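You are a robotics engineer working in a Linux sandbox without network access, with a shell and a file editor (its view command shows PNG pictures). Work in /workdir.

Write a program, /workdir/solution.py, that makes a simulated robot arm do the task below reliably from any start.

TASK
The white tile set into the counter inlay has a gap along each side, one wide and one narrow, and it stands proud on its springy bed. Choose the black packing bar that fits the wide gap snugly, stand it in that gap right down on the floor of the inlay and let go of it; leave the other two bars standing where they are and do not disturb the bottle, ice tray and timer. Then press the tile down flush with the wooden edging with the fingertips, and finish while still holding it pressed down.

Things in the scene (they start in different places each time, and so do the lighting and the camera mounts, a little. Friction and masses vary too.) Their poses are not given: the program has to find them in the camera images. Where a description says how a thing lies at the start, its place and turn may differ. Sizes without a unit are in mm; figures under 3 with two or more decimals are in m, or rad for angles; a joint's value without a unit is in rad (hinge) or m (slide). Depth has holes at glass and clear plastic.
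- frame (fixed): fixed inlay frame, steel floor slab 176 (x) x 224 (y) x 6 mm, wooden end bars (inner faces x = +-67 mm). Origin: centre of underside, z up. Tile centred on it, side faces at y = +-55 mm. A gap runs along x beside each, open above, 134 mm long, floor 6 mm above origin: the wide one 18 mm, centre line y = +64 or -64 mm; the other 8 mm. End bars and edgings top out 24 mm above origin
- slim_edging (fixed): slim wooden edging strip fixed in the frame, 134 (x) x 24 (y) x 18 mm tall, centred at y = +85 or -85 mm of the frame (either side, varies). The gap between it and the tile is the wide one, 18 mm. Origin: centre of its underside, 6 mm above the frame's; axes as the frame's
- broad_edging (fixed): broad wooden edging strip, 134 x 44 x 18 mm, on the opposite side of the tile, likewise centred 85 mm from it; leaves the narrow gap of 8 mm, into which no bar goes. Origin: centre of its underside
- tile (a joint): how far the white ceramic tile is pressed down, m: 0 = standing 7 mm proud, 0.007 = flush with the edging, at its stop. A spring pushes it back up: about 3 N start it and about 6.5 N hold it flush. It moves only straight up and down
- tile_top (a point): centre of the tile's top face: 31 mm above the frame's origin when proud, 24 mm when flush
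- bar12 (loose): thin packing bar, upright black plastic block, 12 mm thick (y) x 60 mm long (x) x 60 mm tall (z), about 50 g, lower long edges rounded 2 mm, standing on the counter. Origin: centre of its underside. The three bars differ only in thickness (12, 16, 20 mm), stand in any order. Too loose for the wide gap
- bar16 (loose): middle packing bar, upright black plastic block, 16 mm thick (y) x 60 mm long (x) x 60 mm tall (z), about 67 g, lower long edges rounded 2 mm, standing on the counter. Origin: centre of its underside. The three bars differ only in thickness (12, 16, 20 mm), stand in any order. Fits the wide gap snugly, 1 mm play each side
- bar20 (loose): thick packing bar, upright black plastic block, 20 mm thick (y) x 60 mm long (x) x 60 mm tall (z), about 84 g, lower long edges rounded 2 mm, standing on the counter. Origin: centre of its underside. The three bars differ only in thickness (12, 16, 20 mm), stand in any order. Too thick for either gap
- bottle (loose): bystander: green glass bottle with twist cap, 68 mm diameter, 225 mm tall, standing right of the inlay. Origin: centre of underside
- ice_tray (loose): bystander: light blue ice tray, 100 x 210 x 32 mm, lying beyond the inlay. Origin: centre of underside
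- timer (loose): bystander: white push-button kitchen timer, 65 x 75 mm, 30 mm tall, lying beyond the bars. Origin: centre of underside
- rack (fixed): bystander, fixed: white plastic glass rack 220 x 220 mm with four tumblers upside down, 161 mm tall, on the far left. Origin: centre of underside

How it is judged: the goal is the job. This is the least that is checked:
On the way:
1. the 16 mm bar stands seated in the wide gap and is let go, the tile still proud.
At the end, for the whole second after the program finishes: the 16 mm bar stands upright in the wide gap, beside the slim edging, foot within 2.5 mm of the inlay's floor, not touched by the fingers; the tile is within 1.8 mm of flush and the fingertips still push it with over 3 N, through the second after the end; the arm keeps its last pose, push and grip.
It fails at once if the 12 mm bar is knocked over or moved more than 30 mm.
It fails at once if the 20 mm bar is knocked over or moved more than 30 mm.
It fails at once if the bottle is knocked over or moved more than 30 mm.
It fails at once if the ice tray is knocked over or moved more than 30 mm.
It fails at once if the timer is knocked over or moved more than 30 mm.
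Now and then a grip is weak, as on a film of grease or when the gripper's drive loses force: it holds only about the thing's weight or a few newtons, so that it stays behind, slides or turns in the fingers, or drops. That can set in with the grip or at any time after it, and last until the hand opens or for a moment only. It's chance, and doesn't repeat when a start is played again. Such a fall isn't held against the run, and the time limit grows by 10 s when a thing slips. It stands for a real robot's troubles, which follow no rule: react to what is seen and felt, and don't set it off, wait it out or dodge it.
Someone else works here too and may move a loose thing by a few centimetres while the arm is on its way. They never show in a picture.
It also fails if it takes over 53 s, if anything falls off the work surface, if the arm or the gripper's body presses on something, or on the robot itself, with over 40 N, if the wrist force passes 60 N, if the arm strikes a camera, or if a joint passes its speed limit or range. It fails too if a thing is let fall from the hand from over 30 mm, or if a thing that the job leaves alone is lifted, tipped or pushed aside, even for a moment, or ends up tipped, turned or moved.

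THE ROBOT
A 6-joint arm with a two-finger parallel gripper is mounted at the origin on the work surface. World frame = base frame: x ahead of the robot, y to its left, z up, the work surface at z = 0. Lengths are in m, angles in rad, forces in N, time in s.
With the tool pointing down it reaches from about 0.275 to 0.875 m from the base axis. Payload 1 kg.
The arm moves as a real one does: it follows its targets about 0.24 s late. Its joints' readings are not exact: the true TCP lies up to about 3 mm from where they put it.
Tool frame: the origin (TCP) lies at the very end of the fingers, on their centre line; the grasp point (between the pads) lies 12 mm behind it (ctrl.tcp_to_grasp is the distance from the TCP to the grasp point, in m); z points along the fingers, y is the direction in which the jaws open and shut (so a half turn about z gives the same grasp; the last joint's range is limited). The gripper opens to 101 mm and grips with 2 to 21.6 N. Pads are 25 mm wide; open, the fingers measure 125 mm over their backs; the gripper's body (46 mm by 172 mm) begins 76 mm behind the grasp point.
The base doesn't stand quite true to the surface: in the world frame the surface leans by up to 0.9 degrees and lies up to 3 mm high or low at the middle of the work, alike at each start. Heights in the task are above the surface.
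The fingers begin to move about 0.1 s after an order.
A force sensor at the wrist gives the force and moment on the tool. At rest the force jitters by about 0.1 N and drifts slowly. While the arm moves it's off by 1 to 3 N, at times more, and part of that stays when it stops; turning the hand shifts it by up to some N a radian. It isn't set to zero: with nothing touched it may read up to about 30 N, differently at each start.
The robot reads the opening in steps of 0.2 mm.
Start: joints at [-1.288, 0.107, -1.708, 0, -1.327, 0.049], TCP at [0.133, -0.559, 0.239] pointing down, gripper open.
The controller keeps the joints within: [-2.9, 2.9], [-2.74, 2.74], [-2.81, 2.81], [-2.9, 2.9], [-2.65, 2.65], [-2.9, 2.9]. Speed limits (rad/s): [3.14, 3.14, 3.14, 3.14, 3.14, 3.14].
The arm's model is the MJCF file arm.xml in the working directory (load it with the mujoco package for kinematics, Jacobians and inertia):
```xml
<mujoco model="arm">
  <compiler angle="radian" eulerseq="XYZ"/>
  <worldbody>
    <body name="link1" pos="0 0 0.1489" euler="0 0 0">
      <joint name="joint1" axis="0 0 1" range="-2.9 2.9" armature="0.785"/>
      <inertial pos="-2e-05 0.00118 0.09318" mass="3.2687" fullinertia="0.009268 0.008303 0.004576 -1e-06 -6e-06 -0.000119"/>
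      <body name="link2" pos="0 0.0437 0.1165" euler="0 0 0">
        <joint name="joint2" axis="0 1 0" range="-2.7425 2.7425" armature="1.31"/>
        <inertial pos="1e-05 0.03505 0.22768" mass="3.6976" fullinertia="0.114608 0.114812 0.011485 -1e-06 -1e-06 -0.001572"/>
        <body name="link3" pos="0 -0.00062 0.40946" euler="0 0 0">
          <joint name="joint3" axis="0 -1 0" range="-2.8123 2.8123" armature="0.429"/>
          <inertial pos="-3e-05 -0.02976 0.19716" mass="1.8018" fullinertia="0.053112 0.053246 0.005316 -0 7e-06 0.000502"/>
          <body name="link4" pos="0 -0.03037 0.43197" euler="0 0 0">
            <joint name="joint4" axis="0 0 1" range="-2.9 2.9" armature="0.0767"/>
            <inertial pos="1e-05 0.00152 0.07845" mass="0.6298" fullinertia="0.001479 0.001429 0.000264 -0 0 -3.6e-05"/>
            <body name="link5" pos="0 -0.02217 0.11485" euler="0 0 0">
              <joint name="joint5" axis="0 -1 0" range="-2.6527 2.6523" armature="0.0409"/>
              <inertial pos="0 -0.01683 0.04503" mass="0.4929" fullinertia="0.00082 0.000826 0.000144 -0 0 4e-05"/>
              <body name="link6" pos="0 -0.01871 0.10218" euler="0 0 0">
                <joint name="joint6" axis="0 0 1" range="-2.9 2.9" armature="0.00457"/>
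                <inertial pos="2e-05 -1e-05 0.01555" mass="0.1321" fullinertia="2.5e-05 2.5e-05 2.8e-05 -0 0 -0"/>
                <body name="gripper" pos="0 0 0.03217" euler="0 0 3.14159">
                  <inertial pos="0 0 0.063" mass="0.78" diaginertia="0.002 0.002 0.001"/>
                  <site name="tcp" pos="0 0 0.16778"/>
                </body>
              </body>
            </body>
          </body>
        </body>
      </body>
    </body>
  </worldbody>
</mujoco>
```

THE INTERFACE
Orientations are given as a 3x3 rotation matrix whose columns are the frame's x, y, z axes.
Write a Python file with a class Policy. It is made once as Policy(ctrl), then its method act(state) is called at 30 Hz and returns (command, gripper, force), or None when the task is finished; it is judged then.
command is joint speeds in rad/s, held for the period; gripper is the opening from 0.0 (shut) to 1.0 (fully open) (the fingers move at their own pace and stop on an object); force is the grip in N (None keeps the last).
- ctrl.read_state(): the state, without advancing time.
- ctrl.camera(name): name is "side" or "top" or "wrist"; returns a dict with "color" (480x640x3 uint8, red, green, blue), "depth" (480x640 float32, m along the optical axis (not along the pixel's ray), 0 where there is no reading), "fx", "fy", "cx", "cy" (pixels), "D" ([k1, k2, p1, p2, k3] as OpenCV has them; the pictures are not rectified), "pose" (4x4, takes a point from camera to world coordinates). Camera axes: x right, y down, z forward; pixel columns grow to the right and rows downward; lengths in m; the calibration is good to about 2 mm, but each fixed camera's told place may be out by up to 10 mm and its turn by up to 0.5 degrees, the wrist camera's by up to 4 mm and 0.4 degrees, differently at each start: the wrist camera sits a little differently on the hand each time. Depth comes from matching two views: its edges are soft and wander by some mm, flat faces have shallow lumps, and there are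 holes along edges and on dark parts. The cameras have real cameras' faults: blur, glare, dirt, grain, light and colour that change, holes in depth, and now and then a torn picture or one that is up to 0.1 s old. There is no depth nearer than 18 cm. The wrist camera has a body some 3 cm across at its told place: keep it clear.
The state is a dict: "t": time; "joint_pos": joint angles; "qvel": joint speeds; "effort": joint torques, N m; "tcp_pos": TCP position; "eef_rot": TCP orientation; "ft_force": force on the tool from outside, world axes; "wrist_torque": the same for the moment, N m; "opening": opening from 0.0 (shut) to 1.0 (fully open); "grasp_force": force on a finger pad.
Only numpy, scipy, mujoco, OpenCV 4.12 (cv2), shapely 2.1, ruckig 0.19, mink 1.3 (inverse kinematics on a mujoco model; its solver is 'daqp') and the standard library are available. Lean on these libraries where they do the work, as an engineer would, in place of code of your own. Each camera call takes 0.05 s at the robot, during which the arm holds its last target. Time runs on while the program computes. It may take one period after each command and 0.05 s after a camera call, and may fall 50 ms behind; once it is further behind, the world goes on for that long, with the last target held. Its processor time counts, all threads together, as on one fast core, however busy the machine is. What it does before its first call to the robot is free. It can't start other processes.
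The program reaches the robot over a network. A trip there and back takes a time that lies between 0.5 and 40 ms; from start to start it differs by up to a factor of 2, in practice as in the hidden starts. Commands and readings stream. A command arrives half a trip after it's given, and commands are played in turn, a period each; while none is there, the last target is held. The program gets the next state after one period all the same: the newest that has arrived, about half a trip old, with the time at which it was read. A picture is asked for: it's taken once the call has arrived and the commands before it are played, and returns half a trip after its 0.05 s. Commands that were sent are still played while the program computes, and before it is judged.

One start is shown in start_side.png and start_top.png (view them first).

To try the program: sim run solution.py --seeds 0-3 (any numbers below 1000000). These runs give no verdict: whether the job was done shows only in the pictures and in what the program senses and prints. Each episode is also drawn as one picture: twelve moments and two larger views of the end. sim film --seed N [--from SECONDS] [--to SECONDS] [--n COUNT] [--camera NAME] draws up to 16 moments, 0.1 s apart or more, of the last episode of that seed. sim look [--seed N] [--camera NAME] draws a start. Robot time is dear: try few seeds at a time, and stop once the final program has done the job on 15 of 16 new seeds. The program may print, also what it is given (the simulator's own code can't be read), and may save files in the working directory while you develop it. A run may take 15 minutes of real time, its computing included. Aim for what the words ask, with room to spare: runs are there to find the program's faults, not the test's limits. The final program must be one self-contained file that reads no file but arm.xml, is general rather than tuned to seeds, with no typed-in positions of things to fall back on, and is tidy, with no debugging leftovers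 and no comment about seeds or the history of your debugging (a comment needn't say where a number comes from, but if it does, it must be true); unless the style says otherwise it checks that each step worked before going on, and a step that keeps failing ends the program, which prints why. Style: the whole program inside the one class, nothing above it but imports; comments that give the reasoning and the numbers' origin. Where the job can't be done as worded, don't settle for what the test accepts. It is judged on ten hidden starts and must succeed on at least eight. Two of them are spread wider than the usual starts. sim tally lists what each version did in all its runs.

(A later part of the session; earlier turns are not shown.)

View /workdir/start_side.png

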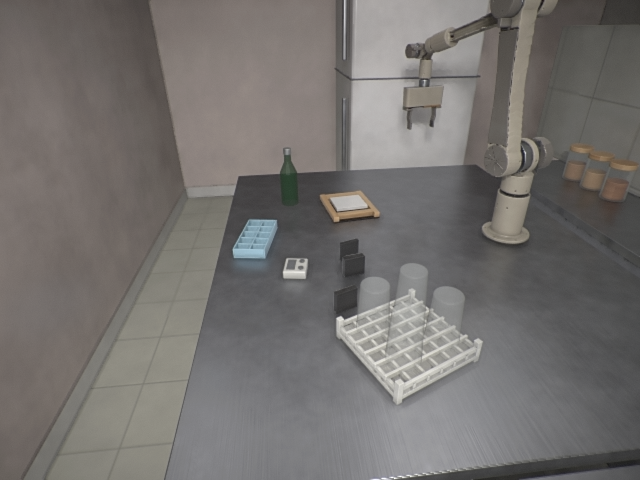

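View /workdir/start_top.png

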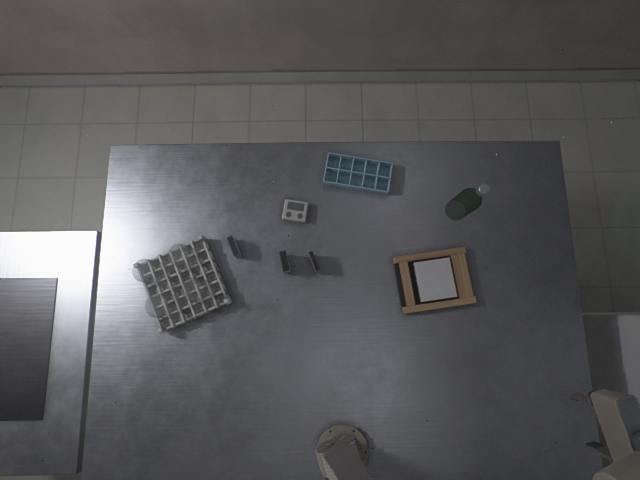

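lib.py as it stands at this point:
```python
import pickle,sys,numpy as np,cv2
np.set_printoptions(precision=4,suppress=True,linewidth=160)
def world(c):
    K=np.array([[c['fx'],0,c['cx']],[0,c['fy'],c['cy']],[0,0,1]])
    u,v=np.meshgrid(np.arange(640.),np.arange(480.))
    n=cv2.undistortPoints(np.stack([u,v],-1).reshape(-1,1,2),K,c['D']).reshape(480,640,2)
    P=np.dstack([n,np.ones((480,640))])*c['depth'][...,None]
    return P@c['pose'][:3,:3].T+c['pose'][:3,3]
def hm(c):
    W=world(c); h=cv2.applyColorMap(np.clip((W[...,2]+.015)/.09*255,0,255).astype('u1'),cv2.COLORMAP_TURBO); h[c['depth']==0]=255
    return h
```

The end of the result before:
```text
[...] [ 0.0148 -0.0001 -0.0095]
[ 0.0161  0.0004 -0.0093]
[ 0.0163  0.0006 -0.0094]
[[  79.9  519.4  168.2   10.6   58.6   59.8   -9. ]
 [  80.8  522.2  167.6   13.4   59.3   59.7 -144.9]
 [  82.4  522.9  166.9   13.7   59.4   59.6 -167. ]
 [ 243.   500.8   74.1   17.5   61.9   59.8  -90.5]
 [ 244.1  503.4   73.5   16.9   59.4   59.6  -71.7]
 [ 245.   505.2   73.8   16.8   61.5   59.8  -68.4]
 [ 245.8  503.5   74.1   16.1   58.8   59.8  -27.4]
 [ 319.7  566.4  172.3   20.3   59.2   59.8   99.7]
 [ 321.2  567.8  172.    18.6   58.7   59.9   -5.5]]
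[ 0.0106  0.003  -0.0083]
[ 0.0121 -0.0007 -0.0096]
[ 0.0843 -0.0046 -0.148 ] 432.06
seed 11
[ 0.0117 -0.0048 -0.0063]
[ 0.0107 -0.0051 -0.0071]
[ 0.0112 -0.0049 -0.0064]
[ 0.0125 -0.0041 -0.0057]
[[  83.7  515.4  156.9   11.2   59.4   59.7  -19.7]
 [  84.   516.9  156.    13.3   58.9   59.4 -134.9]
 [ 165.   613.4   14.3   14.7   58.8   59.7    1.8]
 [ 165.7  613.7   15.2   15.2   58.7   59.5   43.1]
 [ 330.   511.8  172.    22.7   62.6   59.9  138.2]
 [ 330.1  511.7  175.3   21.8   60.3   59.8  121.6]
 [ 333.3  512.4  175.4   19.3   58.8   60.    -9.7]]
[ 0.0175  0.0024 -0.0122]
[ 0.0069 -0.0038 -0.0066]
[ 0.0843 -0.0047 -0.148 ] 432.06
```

```bash
cd /workdir; cat > solution.py <<'E'
import cv2
import mujoco
import numpy as np
import shapely
from ruckig import InputParameter, Ruckig, Trajectory
from scipy import ndimage
from scipy.spatial.transform import Rotation


class Policy:
    """Stands the 16 mm bar in the wide gap, then presses the tile flush.

    The job is a generator that yields one joint-speed command per period.
    Places are in the counter's frame: the world frame, leaned and lifted so
    that the counter is z = 0. A hand pose is [x, y, z, yaw, tilt]: the TCP,
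    the heading of the tool's x axis, and a lean about the jaws' axis.
    """

    DT = 1 / 30

    # Sizes from the task's description.
    BAR_SIDE = 0.060
    BAR_THICK = 0.016
    GAP_Y = 0.064
    FLOOR_Z = 0.006
    EDGING_Z = 0.024
    TILE_Z = 0.031
    TILE_WIDTH = 0.110
    JAW_SPAN = 0.101
    FINGER_THICK = 0.012  # (125 mm over the backs - 101 mm opening) / 2
    PAD_WIDTH = 0.025
    BODY_HALF = (0.023, 0.086)
    CAMERA_AHEAD = 0.084  # along tool x, from the wrist camera's told pose

    GRIP_Z = 0.036  # fingertips above the bar's foot: clears tile (31) and tray (32 mm)
    HOVER_Z = 0.125  # a bar's top is then just beyond the depth camera's blind 18 cm
    CARRY_Z = 0.112  # the held bar's foot passes 16 mm above the other bars
    SURVEY_Z = 0.24  # above bottle (225 mm) and rack (161 mm)
    JAW_ROOM = 0.007  # beside each pad on the way down; bars are located to about 1 mm
    GRIP_FORCE = 21.0
    PRESS_FORCE = 14.0  # twice the 6.5 N that hold the tile flush, far below the 60 N limit

    def __init__(self, ctrl):
        cv2.setNumThreads(1)
        self.ctrl = ctrl
        self.model = mujoco.MjModel.from_xml_path("arm.xml")
        self.data = mujoco.MjData(self.model)
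        self.rays = {}
        self.counter = np.eye(4)  # counter frame -> world
        self.mount = np.eye(4)  # correction of the wrist camera's told pose
        self.opening = self.JAW_SPAN
        self.force = self.GRIP_FORCE
        self.script = self.job()

    def act(self, state):
        self.state = state
        try:
            speeds = next(self.script)
        except StopIteration:
            return None
        except RuntimeError as reason:
            self.say(f"giving up: {reason}")
            return None
        return speeds, self.opening / self.JAW_SPAN, self.force

    def say(self, text):
        print(f"[{self.state['t']:5.1f} s] {text}")

    # ------------------------------------------------------------------ the job

    def job(self):
        self.joints = np.array(self.state["joint_pos"])
        self.pose = self.hand()
        self.survey()
        yield from self.measure_inlay()
        bar = yield from self.choose_bar()
        for _ in range(4):
            grip = yield from self.pick(bar)
            if grip is not None and (yield from self.insert(grip)):
                bar = yield from self.inspect_gap()
                if bar is not None and self.seated(bar):
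                    self.say("the bar stands on the floor of the wide gap")
                    yield from self.press_tile()
                    return
            bar = yield from self.find_lost_bar()
        raise RuntimeError("the bar is still not in the gap after four tries")

    def measure_inlay(self):
        """Locate the tile and calibrate the wrist camera on it.

        The gap has 1 mm of play and the camera may sit 4 mm and 0.4 degrees
        off. Between two looks only the last joint turns: the camera's error
        turns with the hand and the scene does not, which separates the two.
        """
        rough, yaw = self.tile, self.tile_yaw
        turn = np.copysign(2.6, np.arctan2(rough[1], rough[0]) - yaw)  # within joint 6's range
        yield from self.move([*self.pose[:2], self.SURVEY_Z + 0.02, self.pose[3], 0])
        yield from self.move([*rough, self.SURVEY_Z + 0.02, yaw + turn, 0])
        shots, axes = [], []
        for heading in (yaw + turn, yaw):
            yield from self.move([*rough, 0.165, heading, 0])
            yield from self.settle()
            shots.append(self.shoot("wrist"))
            axes.append(np.array(self.state["eef_rot"])[:2, :2])
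        # The servo's target starts a little away from the first joint reading.
        self.joints = np.array(self.state["joint_pos"])

        def separate(seen):
            system = np.vstack([np.c_[np.eye(2), a] for a in axes])
            solution = np.linalg.solve(system, np.concatenate(seen))
            return solution[:2], axes[1] @ solution[2:]

        slope, error = separate([self.view(s)["plane"][:2] for s in shots])
        to_camera = shots[1]["pose"][:3, :3].T
        self.mount[:3, :3] = Rotation.from_rotvec(to_camera @ [-error[1], error[0], 0]).as_matrix()
        self.counter[2, 3] = self.ground(self.view(shots[1]), rough) - slope @ rough
        self.counter[:3, :3] = Rotation.from_rotvec([slope[1], -slope[0], 0]).as_matrix()

        views = [self.view(s) for s in shots]
        fits = [self.fit_tile(v, rough, yaw) for v in views]
        self.tile, error = separate([f[0] for f in fits])
        self.mount[:3, 3] = to_camera @ [-error[0], -error[1], 0]
        self.tile_yaw = np.mean([f[1] for f in fits])
        self.inlay_z = self.ground(views[1], self.tile)
        if fits[0][2] != fits[1][2] or np.linalg.norm(error) > 0.008:
            raise RuntimeError("the two looks at the inlay disagree")
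        self.outward = fits[0][2] * self.axes(self.tile_yaw)[1]
        self.gap = self.tile + self.GAP_Y * self.outward
        # The tile also shows how far off the top camera's map is.
        self.glass = self.glass + self.tile - rough
        self.rough_bars = self.rough_bars + self.tile - rough
        self.pose = self.hand()
        self.say(f"tile at {np.round(self.tile, 4)}, wide gap at {np.round(self.gap, 4)}")

    def choose_bar(self):
        """Measure all three bars and return the one of middle thickness."""
        places = [self.rough_bars.mean(axis=0), *self.rough_bars]
        sightings = []
        for place in places:
            view = yield from self.look_down_on(place, self.SURVEY_Z)
            for bar in self.find_bars(view):
                same = [b for b in sightings if np.linalg.norm(b["xy"] - bar["xy"]) < 0.02]
                if all(bar["aslant"] < b["aslant"] for b in same):
                    sightings = [b for b in sightings if not any(b is s for s in same)] + [bar]
            sightings.sort(key=lambda b: b["thick"])
            thick = np.array([b["thick"] for b in sightings])
            self.say(f"bars measure {np.round(thick * 1000, 1)} mm")
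            fitting = [b for b in sightings if self.fits(b)]
            if len(sightings) >= 3 and len(fitting) == 1:
                break
        if not fitting:
            raise RuntimeError("no bar measures 16 mm")
        return min(fitting, key=lambda b: abs(b["thick"] - self.BAR_THICK))

    def pick(self, bar):
        """Grip the bar; return how it sits in the hand, or None if that failed."""
        self.opening, self.force = self.JAW_SPAN, self.GRIP_FORCE
        grip = self.plan_grip(bar)
        # Bars get moved while the arm is on its way, so only a look from
        # right above the grip counts.
        for _ in range(4):
            yield from self.travel([*grip["xy"], bar["ground"] + self.HOVER_Z, grip["yaw"], 0])
            view = yield from self.look()
            fitting = [b for b in self.find_bars(view) if self.fits(b)]
            if not fitting:
                self.say("the bar is not where it was")
                return None
            bar = min(fitting, key=lambda b: np.linalg.norm(b["xy"] - bar["xy"]))
            grip = self.plan_grip(bar)
            if np.linalg.norm(grip["xy"] - self.pose[:2]) < 0.012 and abs(grip["yaw"] - self.pose[3]) < 0.2:
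                break
        else:
            return None
        self.say(f"gripping the {bar['thick'] * 1000:.1f} mm bar across {grip['width'] * 1000:.0f} mm")
        foot = bar["ground"] + bar["top"] - self.BAR_SIDE
        self.opening = grip["width"] + 2 * self.JAW_ROOM
        yield from self.move([*grip["xy"], foot + self.BAR_SIDE + 0.015, grip["yaw"], 0])
        yield from self.wait_for_jaws()
        yield from self.settle()
        if (yield from self.lower(foot + self.GRIP_Z, speed=0.05, force=5.0)):
            self.say("a finger met something on the way down")
            yield from self.rise(self.HOVER_Z)
            return None
        self.opening = 0.0
        yield from self.wait_for_jaws()
        if not self.holding(grip):
            self.say(f"the jaws stopped at {self.jaws() * 1000:.1f} mm")
            yield from self.let_go(grip)
            return None
        # Closing centres the bar between the jaws; along the pads it stays put.
        hand = self.hand()
        grip["offset"] = (bar["xy"] - hand[:2]) @ self.axes(hand[3])[0]
        grip["hang"] = hand[2] - foot
        return grip

    def insert(self, grip):
        """Carry the bar to the gap, seat it and let go; False if it was lost."""
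        yaw = min(self.headings(self.tile_yaw + grip["turn"], self.gap), key=lambda y: abs(y - self.pose[3]))
        place = self.gap - grip["offset"] * self.axes(yaw)[0]
        base = self.inlay_z + grip["hang"]  # hand height with the bar's foot at counter level
        above = base + self.TILE_Z + 0.008

        def lost():
            return not self.holding(grip)

        for goal in ([*self.pose[:2], self.CARRY_Z, self.pose[3], 0], [*place, self.CARRY_Z, yaw, 0]):
            if (yield from self.move(goal, speed=0.3, accel=0.8, until=lost)):
                self.say("the bar slipped out of the hand")
                return False
        shift = 0.0
        for _ in range(4):
            yield from self.move([*(place + shift * self.outward), above, yaw, 0], until=lost)
            yield from self.settle()
            if lost():
                self.say("the bar slipped out of the hand")
                return False
            yield from self.lower(base + self.FLOOR_Z - 0.003, speed=0.02, force=6.0, give=self.outward)
            foot = self.hand()[2] - base
            self.say(f"the bar's foot stopped {foot * 1000:.1f} mm above the counter")
            # Below the edging's top the foot can only be in the gap (a bar
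            # that slid in the fingers meets the floor early).
            if foot < self.EDGING_Z - 0.004:
                yield from self.let_go(grip)
                return True
            # Tile and edging differ by 7 mm in height, which tells the side
            # it landed on. Play and rounded edges forgive 3 mm.
            shift += 0.003 if foot > self.EDGING_Z + 0.001 else -0.003
            yield from self.rise(above)
        raise RuntimeError("the bar does not go into the gap")

    def let_go(self, grip):
        """Open a little first, so the fingers still fence in a bar that leans."""
        self.opening = max(self.jaws(), grip["width"]) + 0.004
        yield from self.wait_for_jaws()
        self.opening += 2 * self.JAW_ROOM - 0.004
        yield from self.wait_for_jaws()
        yield from self.rise(self.HOVER_Z)

    def inspect_gap(self):
        self.opening = self.JAW_SPAN
        yield from self.move([*self.pose[:2], self.HOVER_Z + 0.015, self.pose[3], 0])
        yield from self.wait_for_jaws()
        view = yield from self.look()
        return min(self.find_bars(view), key=lambda b: np.linalg.norm(b["xy"] - self.gap), default=None)

    def seated(self, bar):
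        foot = bar["top"] - self.BAR_SIDE
        along, across = self.axes(self.tile_yaw) @ (bar["xy"] - self.gap)
        self.say(f"seen: foot at {foot * 1000:.1f} mm, {across * 1000:.1f} mm off the gap's centre line")
        return abs(foot - self.FLOOR_Z) < 0.002 and abs(across) < 0.006 and abs(along) < 0.045

    def find_lost_bar(self):
        self.opening = self.JAW_SPAN
        place = self.hand()[:2]
        view = yield from self.look_down_on(place, self.SURVEY_Z)
        fitting = [b for b in self.find_bars(view) if self.fits(b)]
        if not fitting:
            raise RuntimeError("the bar is lost")
        return fitting[0]

    def press_tile(self):
        """Push the tile to its stop with the shut fingertips and stay there."""
        self.opening = 0.0
        yaw = self.pose[3]
        yield from self.move([*self.tile, self.CARRY_Z, yaw, 0])
        yield from self.wait_for_jaws()
        yield from self.move([*self.tile, self.inlay_z + self.TILE_Z + 0.010, yaw, 0])
        yield from self.settle()
        rest = yield from self.tare()
        flush = self.inlay_z + self.EDGING_Z
        steady = 0
        for _ in range(round(6 / self.DT)):
            push = self.felt(rest)[2]
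            steady = steady + 1 if abs(push - self.PRESS_FORCE) < 3 else 0
            if steady * self.DT > 0.7:
                break
            if self.hand()[2] < flush - 0.008:
                raise RuntimeError("the fingertips did not find the tile's stop")
            rate = np.clip(0.0008 * (self.PRESS_FORCE - push), -0.01, 0.012)
            yield self.command(self.pose - [0, 0, rate * self.DT, 0, 0])
        else:
            raise RuntimeError("the push on the tile does not settle")
        proud = self.hand()[2] - flush
        if proud > 0.005:  # the camera's height may be 4 mm off
            raise RuntimeError(f"the tile stopped {proud * 1000:.1f} mm short of flush")
        self.say(f"holding the tile down with {push:.1f} N, fingertips {proud * 1000:+.1f} mm from flush")

    # ------------------------------------------------------------ grip planning

    def fits(self, bar):
        return abs(bar["thick"] - self.BAR_THICK) < 0.002  # halfway to the other bars

    def plan_grip(self, bar):
        """Choose the grip with room for fingers, gripper body and camera.

        Across the faces is preferred: it squares the bar in the hand and the
        opening proves its thickness. End to end serves where that is too tight.
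        """
        def box(centre, yaw, half):
            corners = np.array([(1, 1), (1, -1), (-1, -1), (-1, 1)]) * half
            return shapely.Polygon(centre + corners @ self.axes(yaw))

        def room(shape, points):
            return shape.distance(points) if not points.is_empty else 1.0

        foot = bar["top"] - self.BAR_SIDE
        near = bar["scene"][bar["scene"][:, 2] > foot + self.GRIP_Z + 0.002, :2]
        local = np.abs((near - bar["xy"]) @ self.axes(bar["yaw"]).T)
        # Soft depth edges smear the bar itself by some mm.
        other = (local > [self.BAR_SIDE / 2 + 0.012, self.BAR_THICK / 2 + 0.012]).any(axis=1)
        low = shapely.multipoints(near[other & (local.max(axis=1) < 0.1)])
        glass = shapely.multipoints(self.glass)
        best = None
        for turn, width, shift in [(0, self.BAR_THICK, s) for s in (0, -0.008, 0.008, -0.016, 0.016)] + [
                (np.pi / 2, self.BAR_SIDE, 0)]:
            xy = bar["xy"] + shift * self.axes(bar["yaw"])[0]
            for yaw in self.headings(bar["yaw"] + turn, xy):
                fingers = box(xy, yaw, (self.PAD_WIDTH / 2, width / 2 + self.JAW_ROOM + self.FINGER_THICK))
                camera = shapely.Point(xy + self.CAMERA_AHEAD * self.axes(yaw)[0])
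                clear = min(room(fingers, low), room(box(xy, yaw, self.BODY_HALF), glass) - 0.004)
                # 8 mm of room are plenty; the small terms only order the rest.
                score = (min(clear, 0.008) + 0.05 * min(room(camera, glass), 0.04)
                         - 0.004 * (turn > 0) - 0.15 * abs(shift) - 0.0003 * abs(yaw - self.pose[3]))
                if best is None or score > best["score"]:
                    best = dict(xy=xy, yaw=yaw, turn=turn, width=width, clear=clear, score=score)
        return best

    def headings(self, yaw, xy):
        """The half turns of yaw that joint 6 (about bearing - yaw) reaches at xy."""
        bearing = np.arctan2(xy[1], xy[0])
        return [y for y in yaw + np.pi * np.arange(-3, 4) if abs(bearing - y) < 2.6]

    # --------------------------------------------------------------- perception

    def shoot(self, name, count=3):
        """The median of a few pictures: drops grain, holes and a torn frame."""
        shots = [self.ctrl.camera(name) for _ in range(count)]
        shot = dict(shots[-1], name=name)
        shot["lens"] = np.array([[shot["fx"], 0, shot["cx"]], [0, shot["fy"], shot["cy"]], [0, 0, 1]])
        shot["color"] = np.sort([s["color"] for s in shots], axis=0)[count // 2]
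        depths = np.sort([s["depth"] for s in shots], axis=0)
        holes = (depths == 0).sum(axis=0)
        shot["depth"] = np.take_along_axis(depths, np.minimum((holes + count) // 2, count - 1)[None], 0)[0]
        if name not in self.rays:
            pixels = np.mgrid[:640, :480].T.reshape(-1, 1, 2).astype(np.float32)
            flat = cv2.undistortPoints(pixels, shot["lens"], np.array(shot["D"])).reshape(480, 640, 2)
            self.rays[name] = np.dstack([flat, np.ones((480, 640), np.float32)])
        return shot

    def view(self, shot):
        """Add each pixel's place and its height over the counter seen in that picture."""
        pose = np.linalg.inv(self.counter) @ shot["pose"]
        if shot["name"] == "wrist":
            pose = pose @ self.mount
        points = cv2.transform(self.rays[shot["name"]] * shot["depth"][..., None], pose[:3])
        x, y, z = np.moveaxis(points, 2, 0)
        valid = (shot["depth"] > 0) & (x > 0.2) & (np.hypot(x, y) < 1.0)
        sample = points[::4, ::4][(valid & (np.abs(z) < 0.02))[::4, ::4]].astype(float)
        if len(sample) < 500:
            raise RuntimeError(f"the {shot['name']} camera does not see the counter")
        basis = np.c_[sample[:, :2], np.ones(len(sample))]
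        miss = np.abs(sample[:, 2] - np.median(sample[:, 2]))
        for _ in range(6):
            keep = miss <= 2.5 * np.median(miss)
            plane = np.linalg.lstsq(basis[keep], sample[keep, 2], rcond=None)[0]
            miss = np.abs(basis @ plane - sample[:, 2])
        height = np.where(valid, z - plane[0] * x - plane[1] * y - plane[2], -1.0)
        return dict(shot, pose=pose, xy=points[..., :2], height=height, plane=plane)

    @staticmethod
    def ground(view, xy):
        return view["plane"] @ [*xy, 1]

    @staticmethod
    def sample(view, image, xy, height):
        """Read an image where places at a height over the counter appear in it."""
        flat = xy.reshape(-1, 2)
        points = np.c_[flat, flat @ view["plane"][:2] + view["plane"][2] + height]
        local = (points - view["pose"][:3, 3]) @ view["pose"][:3, :3]
        pixels = cv2.projectPoints(local, np.zeros(3), np.zeros(3), view["lens"], np.array(view["D"]))[0]
        values = ndimage.map_coordinates(image, pixels[:, 0, ::-1].T, output=float, order=1, cval=np.nan)
        return values.reshape(xy.shape[:-1])

    @staticmethod
    def axes(yaw):
        return np.array([[np.cos(yaw), np.sin(yaw)], [-np.sin(yaw), np.cos(yaw)]])

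    @staticmethod
    def blobs(mask, close, least):
        """Masks of the connected patches with at least so many pixels."""
        closed = cv2.morphologyEx(mask.astype(np.uint8), cv2.MORPH_CLOSE, np.ones((close, close)))
        count, labels, stats, _ = cv2.connectedComponentsWithStats(closed)
        return [(labels == i) & mask for i in range(1, count) if stats[i, cv2.CC_STAT_AREA] >= least]

    @staticmethod
    def rectangle(points):
        """Centre, heading of the long side, length and width of the tightest box."""
        centre, (a, b), angle = cv2.minAreaRect((points * 1000).astype(np.float32))
        yaw = np.radians(angle) + (np.pi / 2 if b > a else 0)
        return np.array(centre) / 1000, (yaw + np.pi / 2) % np.pi - np.pi / 2, max(a, b) / 1000, min(a, b) / 1000

    def survey(self):
        """Rough places of the inlay, the bars and the tall glass, from the top camera."""
        view = self.view(self.shoot("top"))
        height, xy = view["height"], view["xy"]
        red, _, blue = np.moveaxis(cv2.blur(view["color"], (3, 3)).astype(float), 2, 0)
        # Wood is redder than the counter, whatever the colour of the light.
        warmth = (red - blue) / (red + blue + 1)
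        warmth -= np.median(warmth[np.abs(height) < 0.005])
        wood = self.blobs((warmth > 0.07) & (height > 0.012) & (height < 0.04), 5, 300)
        if not wood:
            raise RuntimeError("the top camera shows no wooden inlay")
        self.tile, yaw, _, _ = self.rectangle(xy[max(wood, key=np.sum)])
        self.tile_yaw = yaw % np.pi - np.pi / 2  # the frame is longest along its y

        # Tumblers and bottle leave holes in the depth: glass stands wherever
        # a whole upright line hides in a hole over 4 cm across.
        grid = np.mgrid[0.2:1.0:0.005, -0.7:0.7:0.005].transpose(1, 2, 0)
        holes = cv2.morphologyEx((view["depth"] == 0).astype(np.uint8), cv2.MORPH_OPEN,
                                 cv2.getStructuringElement(cv2.MORPH_ELLIPSE, (15, 15)))
        self.glass = grid[np.all([self.sample(view, holes, grid, z) > 0.5 for z in (0.05, 0.14)], axis=0)]

        # Only the bars and the rack reach over 38 mm; depth blur lowers a thin top.
        bars = []
        for blob in self.blobs((height > 0.038) & (height < 0.08), 3, 15):
            centre, _, length, width = self.rectangle(xy[blob])
            from_glass = np.linalg.norm(self.glass - centre, axis=1).min(initial=1.0)
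            if 0.035 < length < 0.14 and from_glass > 0.035:
                bars.append((np.median(view["color"][blob]), centre))
        if not bars:
            raise RuntimeError("the top camera shows no bars")
        self.rough_bars = np.array([centre for _, centre in sorted(bars, key=lambda b: b[0])[:3]])

    def fit_tile(self, view, near, yaw):
        """Centre and heading of the tile, and the side (+-1) of the wide gap."""
        height = view["height"]
        close = np.linalg.norm(view["xy"] - near, axis=2) < 0.11
        blobs = self.blobs(close & (np.abs(height - self.TILE_Z) < 0.003), 3, 5000)
        if not blobs:
            raise RuntimeError("the wrist camera shows no tile")
        blob = max(blobs, key=np.sum)
        top = np.median(height[blob])
        points = view["xy"][blob]
        centre, seen, _, _ = self.rectangle(points)
        yaw += (seen - yaw + np.pi / 4) % (np.pi / 2) - np.pi / 4
        half = [np.ptp(points @ self.axes(yaw)[0]) / 2, self.TILE_WIDTH / 2]

        # Depth edges wander; the colour edge from white tile to dark gap does not.
        green = view["color"][..., 1]
        stations = np.linspace(-0.045, 0.045, 31)
        steps = np.arange(-0.005, 0.00501, 0.0002)
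        for _ in range(2):
            axes = self.axes(yaw)
            lines = np.zeros((2, 2, 2))
            for k in (0, 1):
                for j, sign in enumerate((1, -1)):
                    places = (centre + stations[:, None, None] * axes[1 - k]
                              + sign * (half[k] + steps[None, :, None]) * axes[k])
                    profile = np.nan_to_num(self.sample(view, green, places, top))
                    fall = np.maximum(-ndimage.gaussian_filter1d(profile, 2, axis=1, order=1, mode="nearest"), 0)
                    weight = np.maximum(fall - 0.5 * fall.max(axis=1, keepdims=True), 0) + 1e-9
                    edge = sign * (half[k] + weight @ steps / weight.sum(axis=1))
                    keep = np.ones(len(edge), bool)
                    for _ in range(3):
                        lines[k, j] = np.polyfit(stations[keep], edge[keep], 1)
                        miss = np.abs(np.polyval(lines[k, j], stations) - edge)
                        keep = miss <= max(3 * np.median(miss), 1e-4)
            centre = centre + lines[:, :, 1].mean(axis=1) @ axes
            yaw += (lines[1, :, 0].mean() - lines[0, :, 0].mean()) / 2
        width = lines[1, 0, 1] - lines[1, 1, 1]
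        if abs(width - self.TILE_WIDTH) > 0.004:
            raise RuntimeError(f"the tile measures {width * 1000:.1f} mm across")

        # 68 mm from the centre lies the broad edging's top or the open wide gap.
        wood = []
        for sign in (1, -1):
            places = centre + stations[:, None] * axes[0] + sign * 0.068 * axes[1]
            wood.append(np.nanmean(self.sample(view, height, places, self.EDGING_Z) > self.EDGING_Z - 0.004))
        return centre, yaw, 1 if wood[0] < wood[1] else -1

    def find_bars(self, view):
        """The upright bars in a wrist view, measured on their top faces."""
        height, xy = view["height"], view["xy"]
        raised = (height > self.GRIP_Z)[::2, ::2]
        scene = np.c_[xy[::2, ::2][raised], height[::2, ::2][raised]]
        bars = []
        for blob in self.blobs((height > 0.054) & (height < 0.1), 7, 300):
            top = np.percentile(height[blob], 70)
            points = xy[blob & (height > top - 0.004)]
            centre, yaw, length, width = self.rectangle(points)
            if not (0.052 < length < 0.07 and 0.007 < width < 0.03):
                continue
            stations = np.linspace(-0.024, 0.024, 13)
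            for _ in range(2):
                along, across = self.axes(yaw) @ (points - centre).T
                cuts = [(s, across[np.abs(along - s) < 0.002]) for s in stations]
                s, low, high = np.array([(s, c.min(), c.max()) for s, c in cuts if len(c)]).T
                slope, offset = np.polyfit(s, (low + high) / 2, 1)
                centre = centre + offset * self.axes(yaw)[1]
                yaw += slope
            sight = (view["pose"][:2, 3] - centre) @ self.axes(yaw)[1] / (view["pose"][2, 3] - top)
            # Measured on known bars: soft edges take 1 mm off from straight
            # above, and a slanting sight adds some back.
            thick = np.median(high - low) + 0.001 - 0.004 * abs(sight)
            bars.append(dict(xy=centre, yaw=yaw, thick=thick, top=top, aslant=abs(sight),
                             ground=self.ground(view, centre), scene=scene))
        return bars

    def look(self):
        yield from self.settle()
        return self.view(self.shoot("wrist"))

    def look_down_on(self, place, z):
        """Look with the camera nearly above a place, clear of the fingers' shadow."""
        yaw = np.arctan2(place[1], place[0])
        yield from self.travel([*(place - 0.04 * self.axes(yaw)[0]), z, yaw, 0])
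        return (yield from self.look())

    # ------------------------------------------------------------------- motion

    def hand(self):
        """The hand's pose as the joints read it."""
        lean = self.counter[:3, :3]
        place = lean.T @ (self.state["tcp_pos"] - self.counter[:3, 3])
        rot = lean.T @ self.state["eef_rot"]
        yaw = np.arctan2(rot[0, 1], -rot[1, 1])
        near = self.state["joint_pos"][0] - self.state["joint_pos"][5]
        yaw += 2 * np.pi * np.round((near - yaw) / (2 * np.pi))
        return np.array([*place, yaw, np.arctan2(rot[2, 0], -rot[2, 2])])

    def jaws(self):
        return self.state["opening"] * self.JAW_SPAN

    def holding(self, grip):
        return abs(self.jaws() - grip["width"]) < 0.003

    def solve(self, pose):
        """Joint angles for a pose, by Newton steps from the present target."""
        place = self.counter[:3] @ [*pose[:3], 1]
        rot = self.counter[:3, :3] @ Rotation.from_euler("ZXY", [pose[3], np.pi, pose[4]]).as_matrix()
        self.data.qpos[:] = self.joints
        jacobian = np.zeros((6, 6))
        for _ in range(10):
            mujoco.mj_kinematics(self.model, self.data)
            mujoco.mj_comPos(self.model, self.data)
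            twist = cv2.Rodrigues(rot @ self.data.site_xmat[0].reshape(3, 3).T)[0].ravel()
            error = np.r_[place - self.data.site_xpos[0], twist]
            if np.abs(error).max() < 2e-5:
                return self.data.qpos.copy()
            mujoco.mj_jacSite(self.model, self.data, jacobian[:3], jacobian[3:], 0)
            self.data.qpos += np.linalg.solve(jacobian, error)
        raise RuntimeError(f"the arm cannot reach {np.round(pose, 3)}")

    def command(self, pose):
        """The joint speeds that take the target to a nearby pose in one period."""
        self.pose = np.array(pose, float)
        joints = self.solve(self.pose)
        if (np.abs(joints) > self.model.jnt_range[:, 1] - 0.02).any():
            raise RuntimeError("a joint would leave its range")
        speeds = np.clip((joints - self.joints) / self.DT, -2.8, 2.8)  # the limit is 3.14
        self.joints = self.joints + speeds * self.DT
        return speeds

    def move(self, goal, speed=0.5, accel=1.5, until=None):
        """Go in a straight line; brake and return True once until() holds."""
        start, way = self.pose.copy(), np.array(goal) - self.pose
        # Turning 1 rad counts as 0.22 m, which keeps joint 6 near 2.3 rad/s;
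        # joint 6 also takes back the swing of joint 1.
        swing = np.arctan2(goal[1], goal[0]) - np.arctan2(start[1], start[0])
        length = max(np.linalg.norm(way[:3]), 0.22 * abs(way[3] - swing), 0.3 * abs(way[4]), 1e-6)
        plan, path = InputParameter(1), Trajectory(1)
        plan.target_position = [length]
        plan.max_velocity, plan.max_acceleration, plan.max_jerk = [speed], [accel], [10 * accel]
        Ruckig(1).calculate(plan, path)
        for k in range(1, int(path.duration / self.DT) + 2):
            if until is not None and until():
                return True
            yield self.command(start + way * path.at_time(min(k * self.DT, path.duration))[0][0] / length)
        return False

    def rise(self, z):
        if self.pose[2] < z:
            yield from self.move([*self.pose[:2], z, *self.pose[3:]])
            yield from self.wait(0.1)

    def travel(self, goal):
        """Move without bringing the open hand low near the glass on the way."""
        route = shapely.LineString([self.pose[:2], goal[:2]])
        yield from self.rise(self.HOVER_Z)
        # Open fingers reach 63 mm from the TCP; the body is higher than the tumblers.
        if route.length > 0.03 and route.distance(shapely.multipoints(self.glass)) < 0.08:
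            z = max(goal[2], 0.18)
            yield from self.move([*goal[:2], z, *goal[3:]])
        yield from self.move(goal)

    def wait(self, seconds):
        for _ in range(round(seconds / self.DT)):
            yield self.command(self.pose)

    def settle(self):
        """Wait out the arm's 0.24 s lag, until it creeps less than 0.3 mm in 0.1 s."""
        yield from self.wait(0.2)
        for _ in range(15):
            before = self.hand()
            yield from self.wait(0.1)
            if np.abs((self.hand() - before) * [1, 1, 1, 0.2, 0.2]).max() < 0.0003:
                return

    def wait_for_jaws(self):
        yield from self.wait(0.17)  # they start 0.1 s after the order
        for _ in range(25):
            before = self.jaws()
            yield from self.wait(0.1)
            if abs(self.jaws() - before) < 0.0005:
                return

    def tare(self):
        readings = []
        for _ in range(4):
            yield self.command(self.pose)
            readings.append(self.state["ft_force"])
        return np.mean(readings, axis=0)

    def felt(self, rest):
        return self.counter[:3, :3].T @ (self.state["ft_force"] - rest)

    def lower(self, z, speed, force, give=None):
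        """Go down to z; stop, unload and return True if pushed back with a force.

        Along the direction `give` the hand yields to what it rubs against.
        """
        rest = yield from self.tare()
        rate, late = 0.0, 0
        while late * self.DT < 0.35:  # the arm is still arriving after the target has
            felt = self.felt(rest)
            if felt[2] > force:
                yield self.command([*self.pose[:2], self.hand()[2], *self.pose[3:]])
                yield from self.wait(0.2)
                return True
            left = self.pose[2] - z
            late += left < 1e-4
            rate = min(speed, rate + 0.3 * self.DT, np.sqrt(0.3 * max(left, 0)), left / self.DT)
            goal = self.pose - [0, 0, rate * self.DT, 0, 0]
            if give is not None:
                side = felt[:2] @ give
                side -= np.clip(side, -1.5, 1.5)  # the sensor's error in motion
                goal[:2] += np.clip(0.001 * side, -0.005, 0.005) * self.DT * give
            yield self.command(goal)
        return False
E
cat > dev_tail.py <<'E'

import pickle, time
Base = Policy
class Policy(Base):
    def __init__(s, c):
        super().__init__(c); s.log=[]; s.shots=[]; s.name='d/r%d.pkl'%(time.time()*100%1e9)
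    def shoot(s,*a,**k):
        r=super().shoot(*a,**k); s.shots.append((s.state['t'],r,s.counter.copy(),s.mount.copy())); return r
    def act(s, st):
        try: r=super().act(st)
        except Exception:
            import traceback; print(traceback.format_exc()); r=None
        s.log.append((st['t'],s.pose.copy(),s.hand(),np.array(st['ft_force']),s.jaws(),st['grasp_force'],s.opening))
        if r is None:
            print('saved',s.name, 'mount',np.round(s.mount[:3,3]*1000,1),np.round(Rotation.from_matrix(s.mount[:3,:3]).as_rotvec(degrees=True),2),'counter',np.round(s.counter[2],4))
            pickle.dump((s.log,s.shots,{k:v for k,v in s.__dict__.items() if isinstance(v,(np.ndarray,float))}),open(s.name,'wb'))
        return r
E
cat > off.py <<'E'
from lib import *
from solution import Policy
import time
class C:
    def camera(s,n): return s.q.pop(0)
R=[]
for sd in (37,39,22,11):
    p,l=pickle.load(open(f'd/s{sd}.pkl','rb'));print('seed',sd)
    c=C();P=Policy(c);c.q=p[:3];t=time.time();P.survey();print(time.time()-t,P.tile,P.tile_yaw,P.rough_bars,len(P.glass))
    for i in (4,6):
        c.q=[p[i],p[i+1],p[i+1]];t=time.time();v=P.view(P.shoot('wrist'));t1=time.time();print(P.fit_tile(v,P.tile,P.tile_yaw),t1-t,time.time()-t1)
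    B=[]
    for cs in ([p[8],p[9],p[9]],p[10:13],p[13:16],p[16:19]):
        c.q=list(cs);v=P.view(P.shoot('wrist'));t=time.time();bs=P.find_bars(v)
        P.pose=np.zeros(5)
        for b in bs:
            g=P.plan_grip(b);B.append((b['xy'][1]*1e3,b['xy'][0]*1e3,np.degrees(b['yaw']),b['thick']*1e3,b['top']*1e3,b['aslant'],g['turn'],g['clear']*1e3,np.linalg.norm(g['xy']-b['xy'])*1e3))
        if cs[0] is p[8]: sc=bs[0]['scene'];print(time.time()-t)
    print(np.round(sorted(B),1))
    im=np.full((500,700,3),255,'u1')
    for q in sc: cv2.circle(im,(int((.6-q[1])*1e3),int((.85-q[0])*1e3)),1,(0,0,0))
    for q in P.glass: cv2.circle(im,(int((.6-q[1])*1e3),int((.85-q[0])*1e3)),2,(0,0,255))
    R.append(im)
cv2.imwrite('m.png',np.vstack([np.hstack(R[:2]),np.hstack(R[2:])]))
E
python off.py
```

View /workdir/m.png

```text
seed 37
0.19561338424682617 [ 0.6177 -0.2619] 0.1180364011302748 [[0.5338 0.1715]
 [0.4912 0.2409]
 [0.5058 0.2906]] 941
(array([ 0.6079, -0.2628]), np.float64(0.131908850509269), 1) 0.10135054588317871 0.029076576232910156
(array([ 0.6064, -0.2628]), np.float64(0.1318053431648052), 1) 0.06586837768554688 0.030625343322753906
0.022322654724121094
[[167.7 527.3 -21.8  15.5  60.    0.5   0.   29.8   0. ]
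 [168.  525.3 -21.6  16.2  60.1   0.1   0.   32.2   0. ]
 [168.2 526.  -21.6  15.5  60.    0.2   0.   32.7   0. ]
 [168.4 526.8 -21.3  15.4  60.    0.3   0.   32.3   0. ]
 [236.1 482.7   3.3  20.7  60.3   0.3   0.   13.1   0. ]
 [236.8 483.7   3.3  19.4  60.5   0.    0.   12.5   0. ]
 [237.  483.9   3.8  20.2  60.1   0.2   0.   13.4   0. ]
 [237.1 482.9   3.7  20.4  60.2   0.    0.   13.    0. ]
 [288.8 501.4  14.8  12.1  60.2   0.2   0.   12.9   0. ]
 [289.1 500.5  14.3  11.5  60.1   0.5   0.   12.2   0. ]
 [290.  502.1  14.2  12.1  60.    0.2   0.   13.4   0. ]
 [290.2 502.5  13.9  11.7  60.    0.    0.   12.1   0. ]]
seed 39
0.15494060516357422 [ 0.5977 -0.2254] -0.1091147698666175 [[0.4428 0.119 ]
 [0.5374 0.3079]
 [0.5399 0.1093]] 909
(array([ 0.5954, -0.2221]), np.float64(-0.10373630600447317), -1) 0.08850550651550293 0.028047800064086914
(array([ 0.5938, -0.2274]), np.float64(-0.10370452378165104), -1) 0.05731821060180664 0.022452831268310547
0.01574230194091797
[[104.4 541.8 -12.   19.9  60.2   0.1   0.   55.6   0. ]
 [104.5 543.6 -12.4  19.2  60.3   0.3   0.   56.4   0. ]
 [113.1 445.5  -1.6  15.9  60.    0.8   1.6   9.6   0. ]
 [113.7 442.5  -1.8  15.2  60.3   0.    0.   54.7   0. ]
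 [113.7 443.6  -2.5  14.8  60.1   0.2   0.   56.3   0. ]
 [114.8 442.8  -1.4  15.9  60.3   0.    0.   57.    0. ]
 [304.7 534.6  -8.4  11.2  60.2   0.7   1.6  44.3   0. ]
 [305.  535.7  -7.6  12.   60.4   0.4   1.6  36.5   0. ]
 [305.9 537.9  -8.3  11.9  60.3   0.    1.6  37.2   0. ]]
seed 22
0.18841147422790527 [ 0.4809 -0.1719] 0.09342987456713558 [[0.5675 0.3195]
 [0.5004 0.246 ]
 [0.5167 0.0778]] 933
(array([ 0.4849, -0.1698]), np.float64(0.10629356748105862), 1) 0.10995984077453613 0.032352447509765625
(array([ 0.4814, -0.1718]), np.float64(0.10676322880947715), 1) 0.06809473037719727 0.026835203170776367
0.022567272186279297
[[ 79.4 521.7 -12.5  12.   60.1   0.5   0.  243.5   0. ]
 [ 80.  519.1 -11.8  11.6  60.    0.    0.  243.8   0. ]
 [ 80.4 522.5 -13.1  11.7  59.8   0.6   0.  242.4   0. ]
 [244.1 504.2  73.7  15.9  60.    0.3   0.   63.8   0. ]
 [244.2 502.9  74.1  16.4  60.    0.2   0.   64.6   0. ]
 [244.4 500.3  74.2  16.3  60.    0.3   0.  154.9   0. ]
 [245.8 503.2  73.9  16.5  60.    0.1   0.   63.8   0. ]
 [320.4 566.1  -7.5  19.1  60.2   0.3   0.    7.4   0. ]
 [321.2 567.6  -7.8  19.4  60.1   0.    0.    6.5   0. ]
 [322.  562.8  -8.2  20.2  60.    0.3   0.    5.9   0. ]]
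seed 11
0.1777665615081787 [ 0.5862 -0.157 ] -0.26856434960016884 [[0.5104 0.0881]
 [0.6056 0.169 ]
 [0.5027 0.3387]] 932
(array([ 0.5978, -0.1567]), np.float64(-0.2716242241354939), -1) 0.10164999961853027 0.03052997589111328
(array([ 0.5892, -0.1576]), np.float64(-0.2714985802295628), -1) 0.06333613395690918 0.03196597099304199
0.03574490547180176
[[ 82.8 516.4 -24.2  12.5  59.9   0.4   0.   67.1   0. ]
 [ 83.8 514.9 -23.   11.9  60.    0.1   0.   67.4   0. ]
 [164.9 613.   14.3  15.6  60.    0.    0.   85.6   0. ]
 [165.3 614.   15.3  15.9  59.9   0.1   0.   87.8   0. ]
 [330.9 511.   -7.1  19.8  60.1   0.5   1.6  26.2   0. ]
 [331.  511.3  -4.6  20.   60.2   0.4   1.6  23.8   0. ]
 [333.2 512.   -4.4  20.3  60.2   0.    1.6  21.7   0. ]]
```

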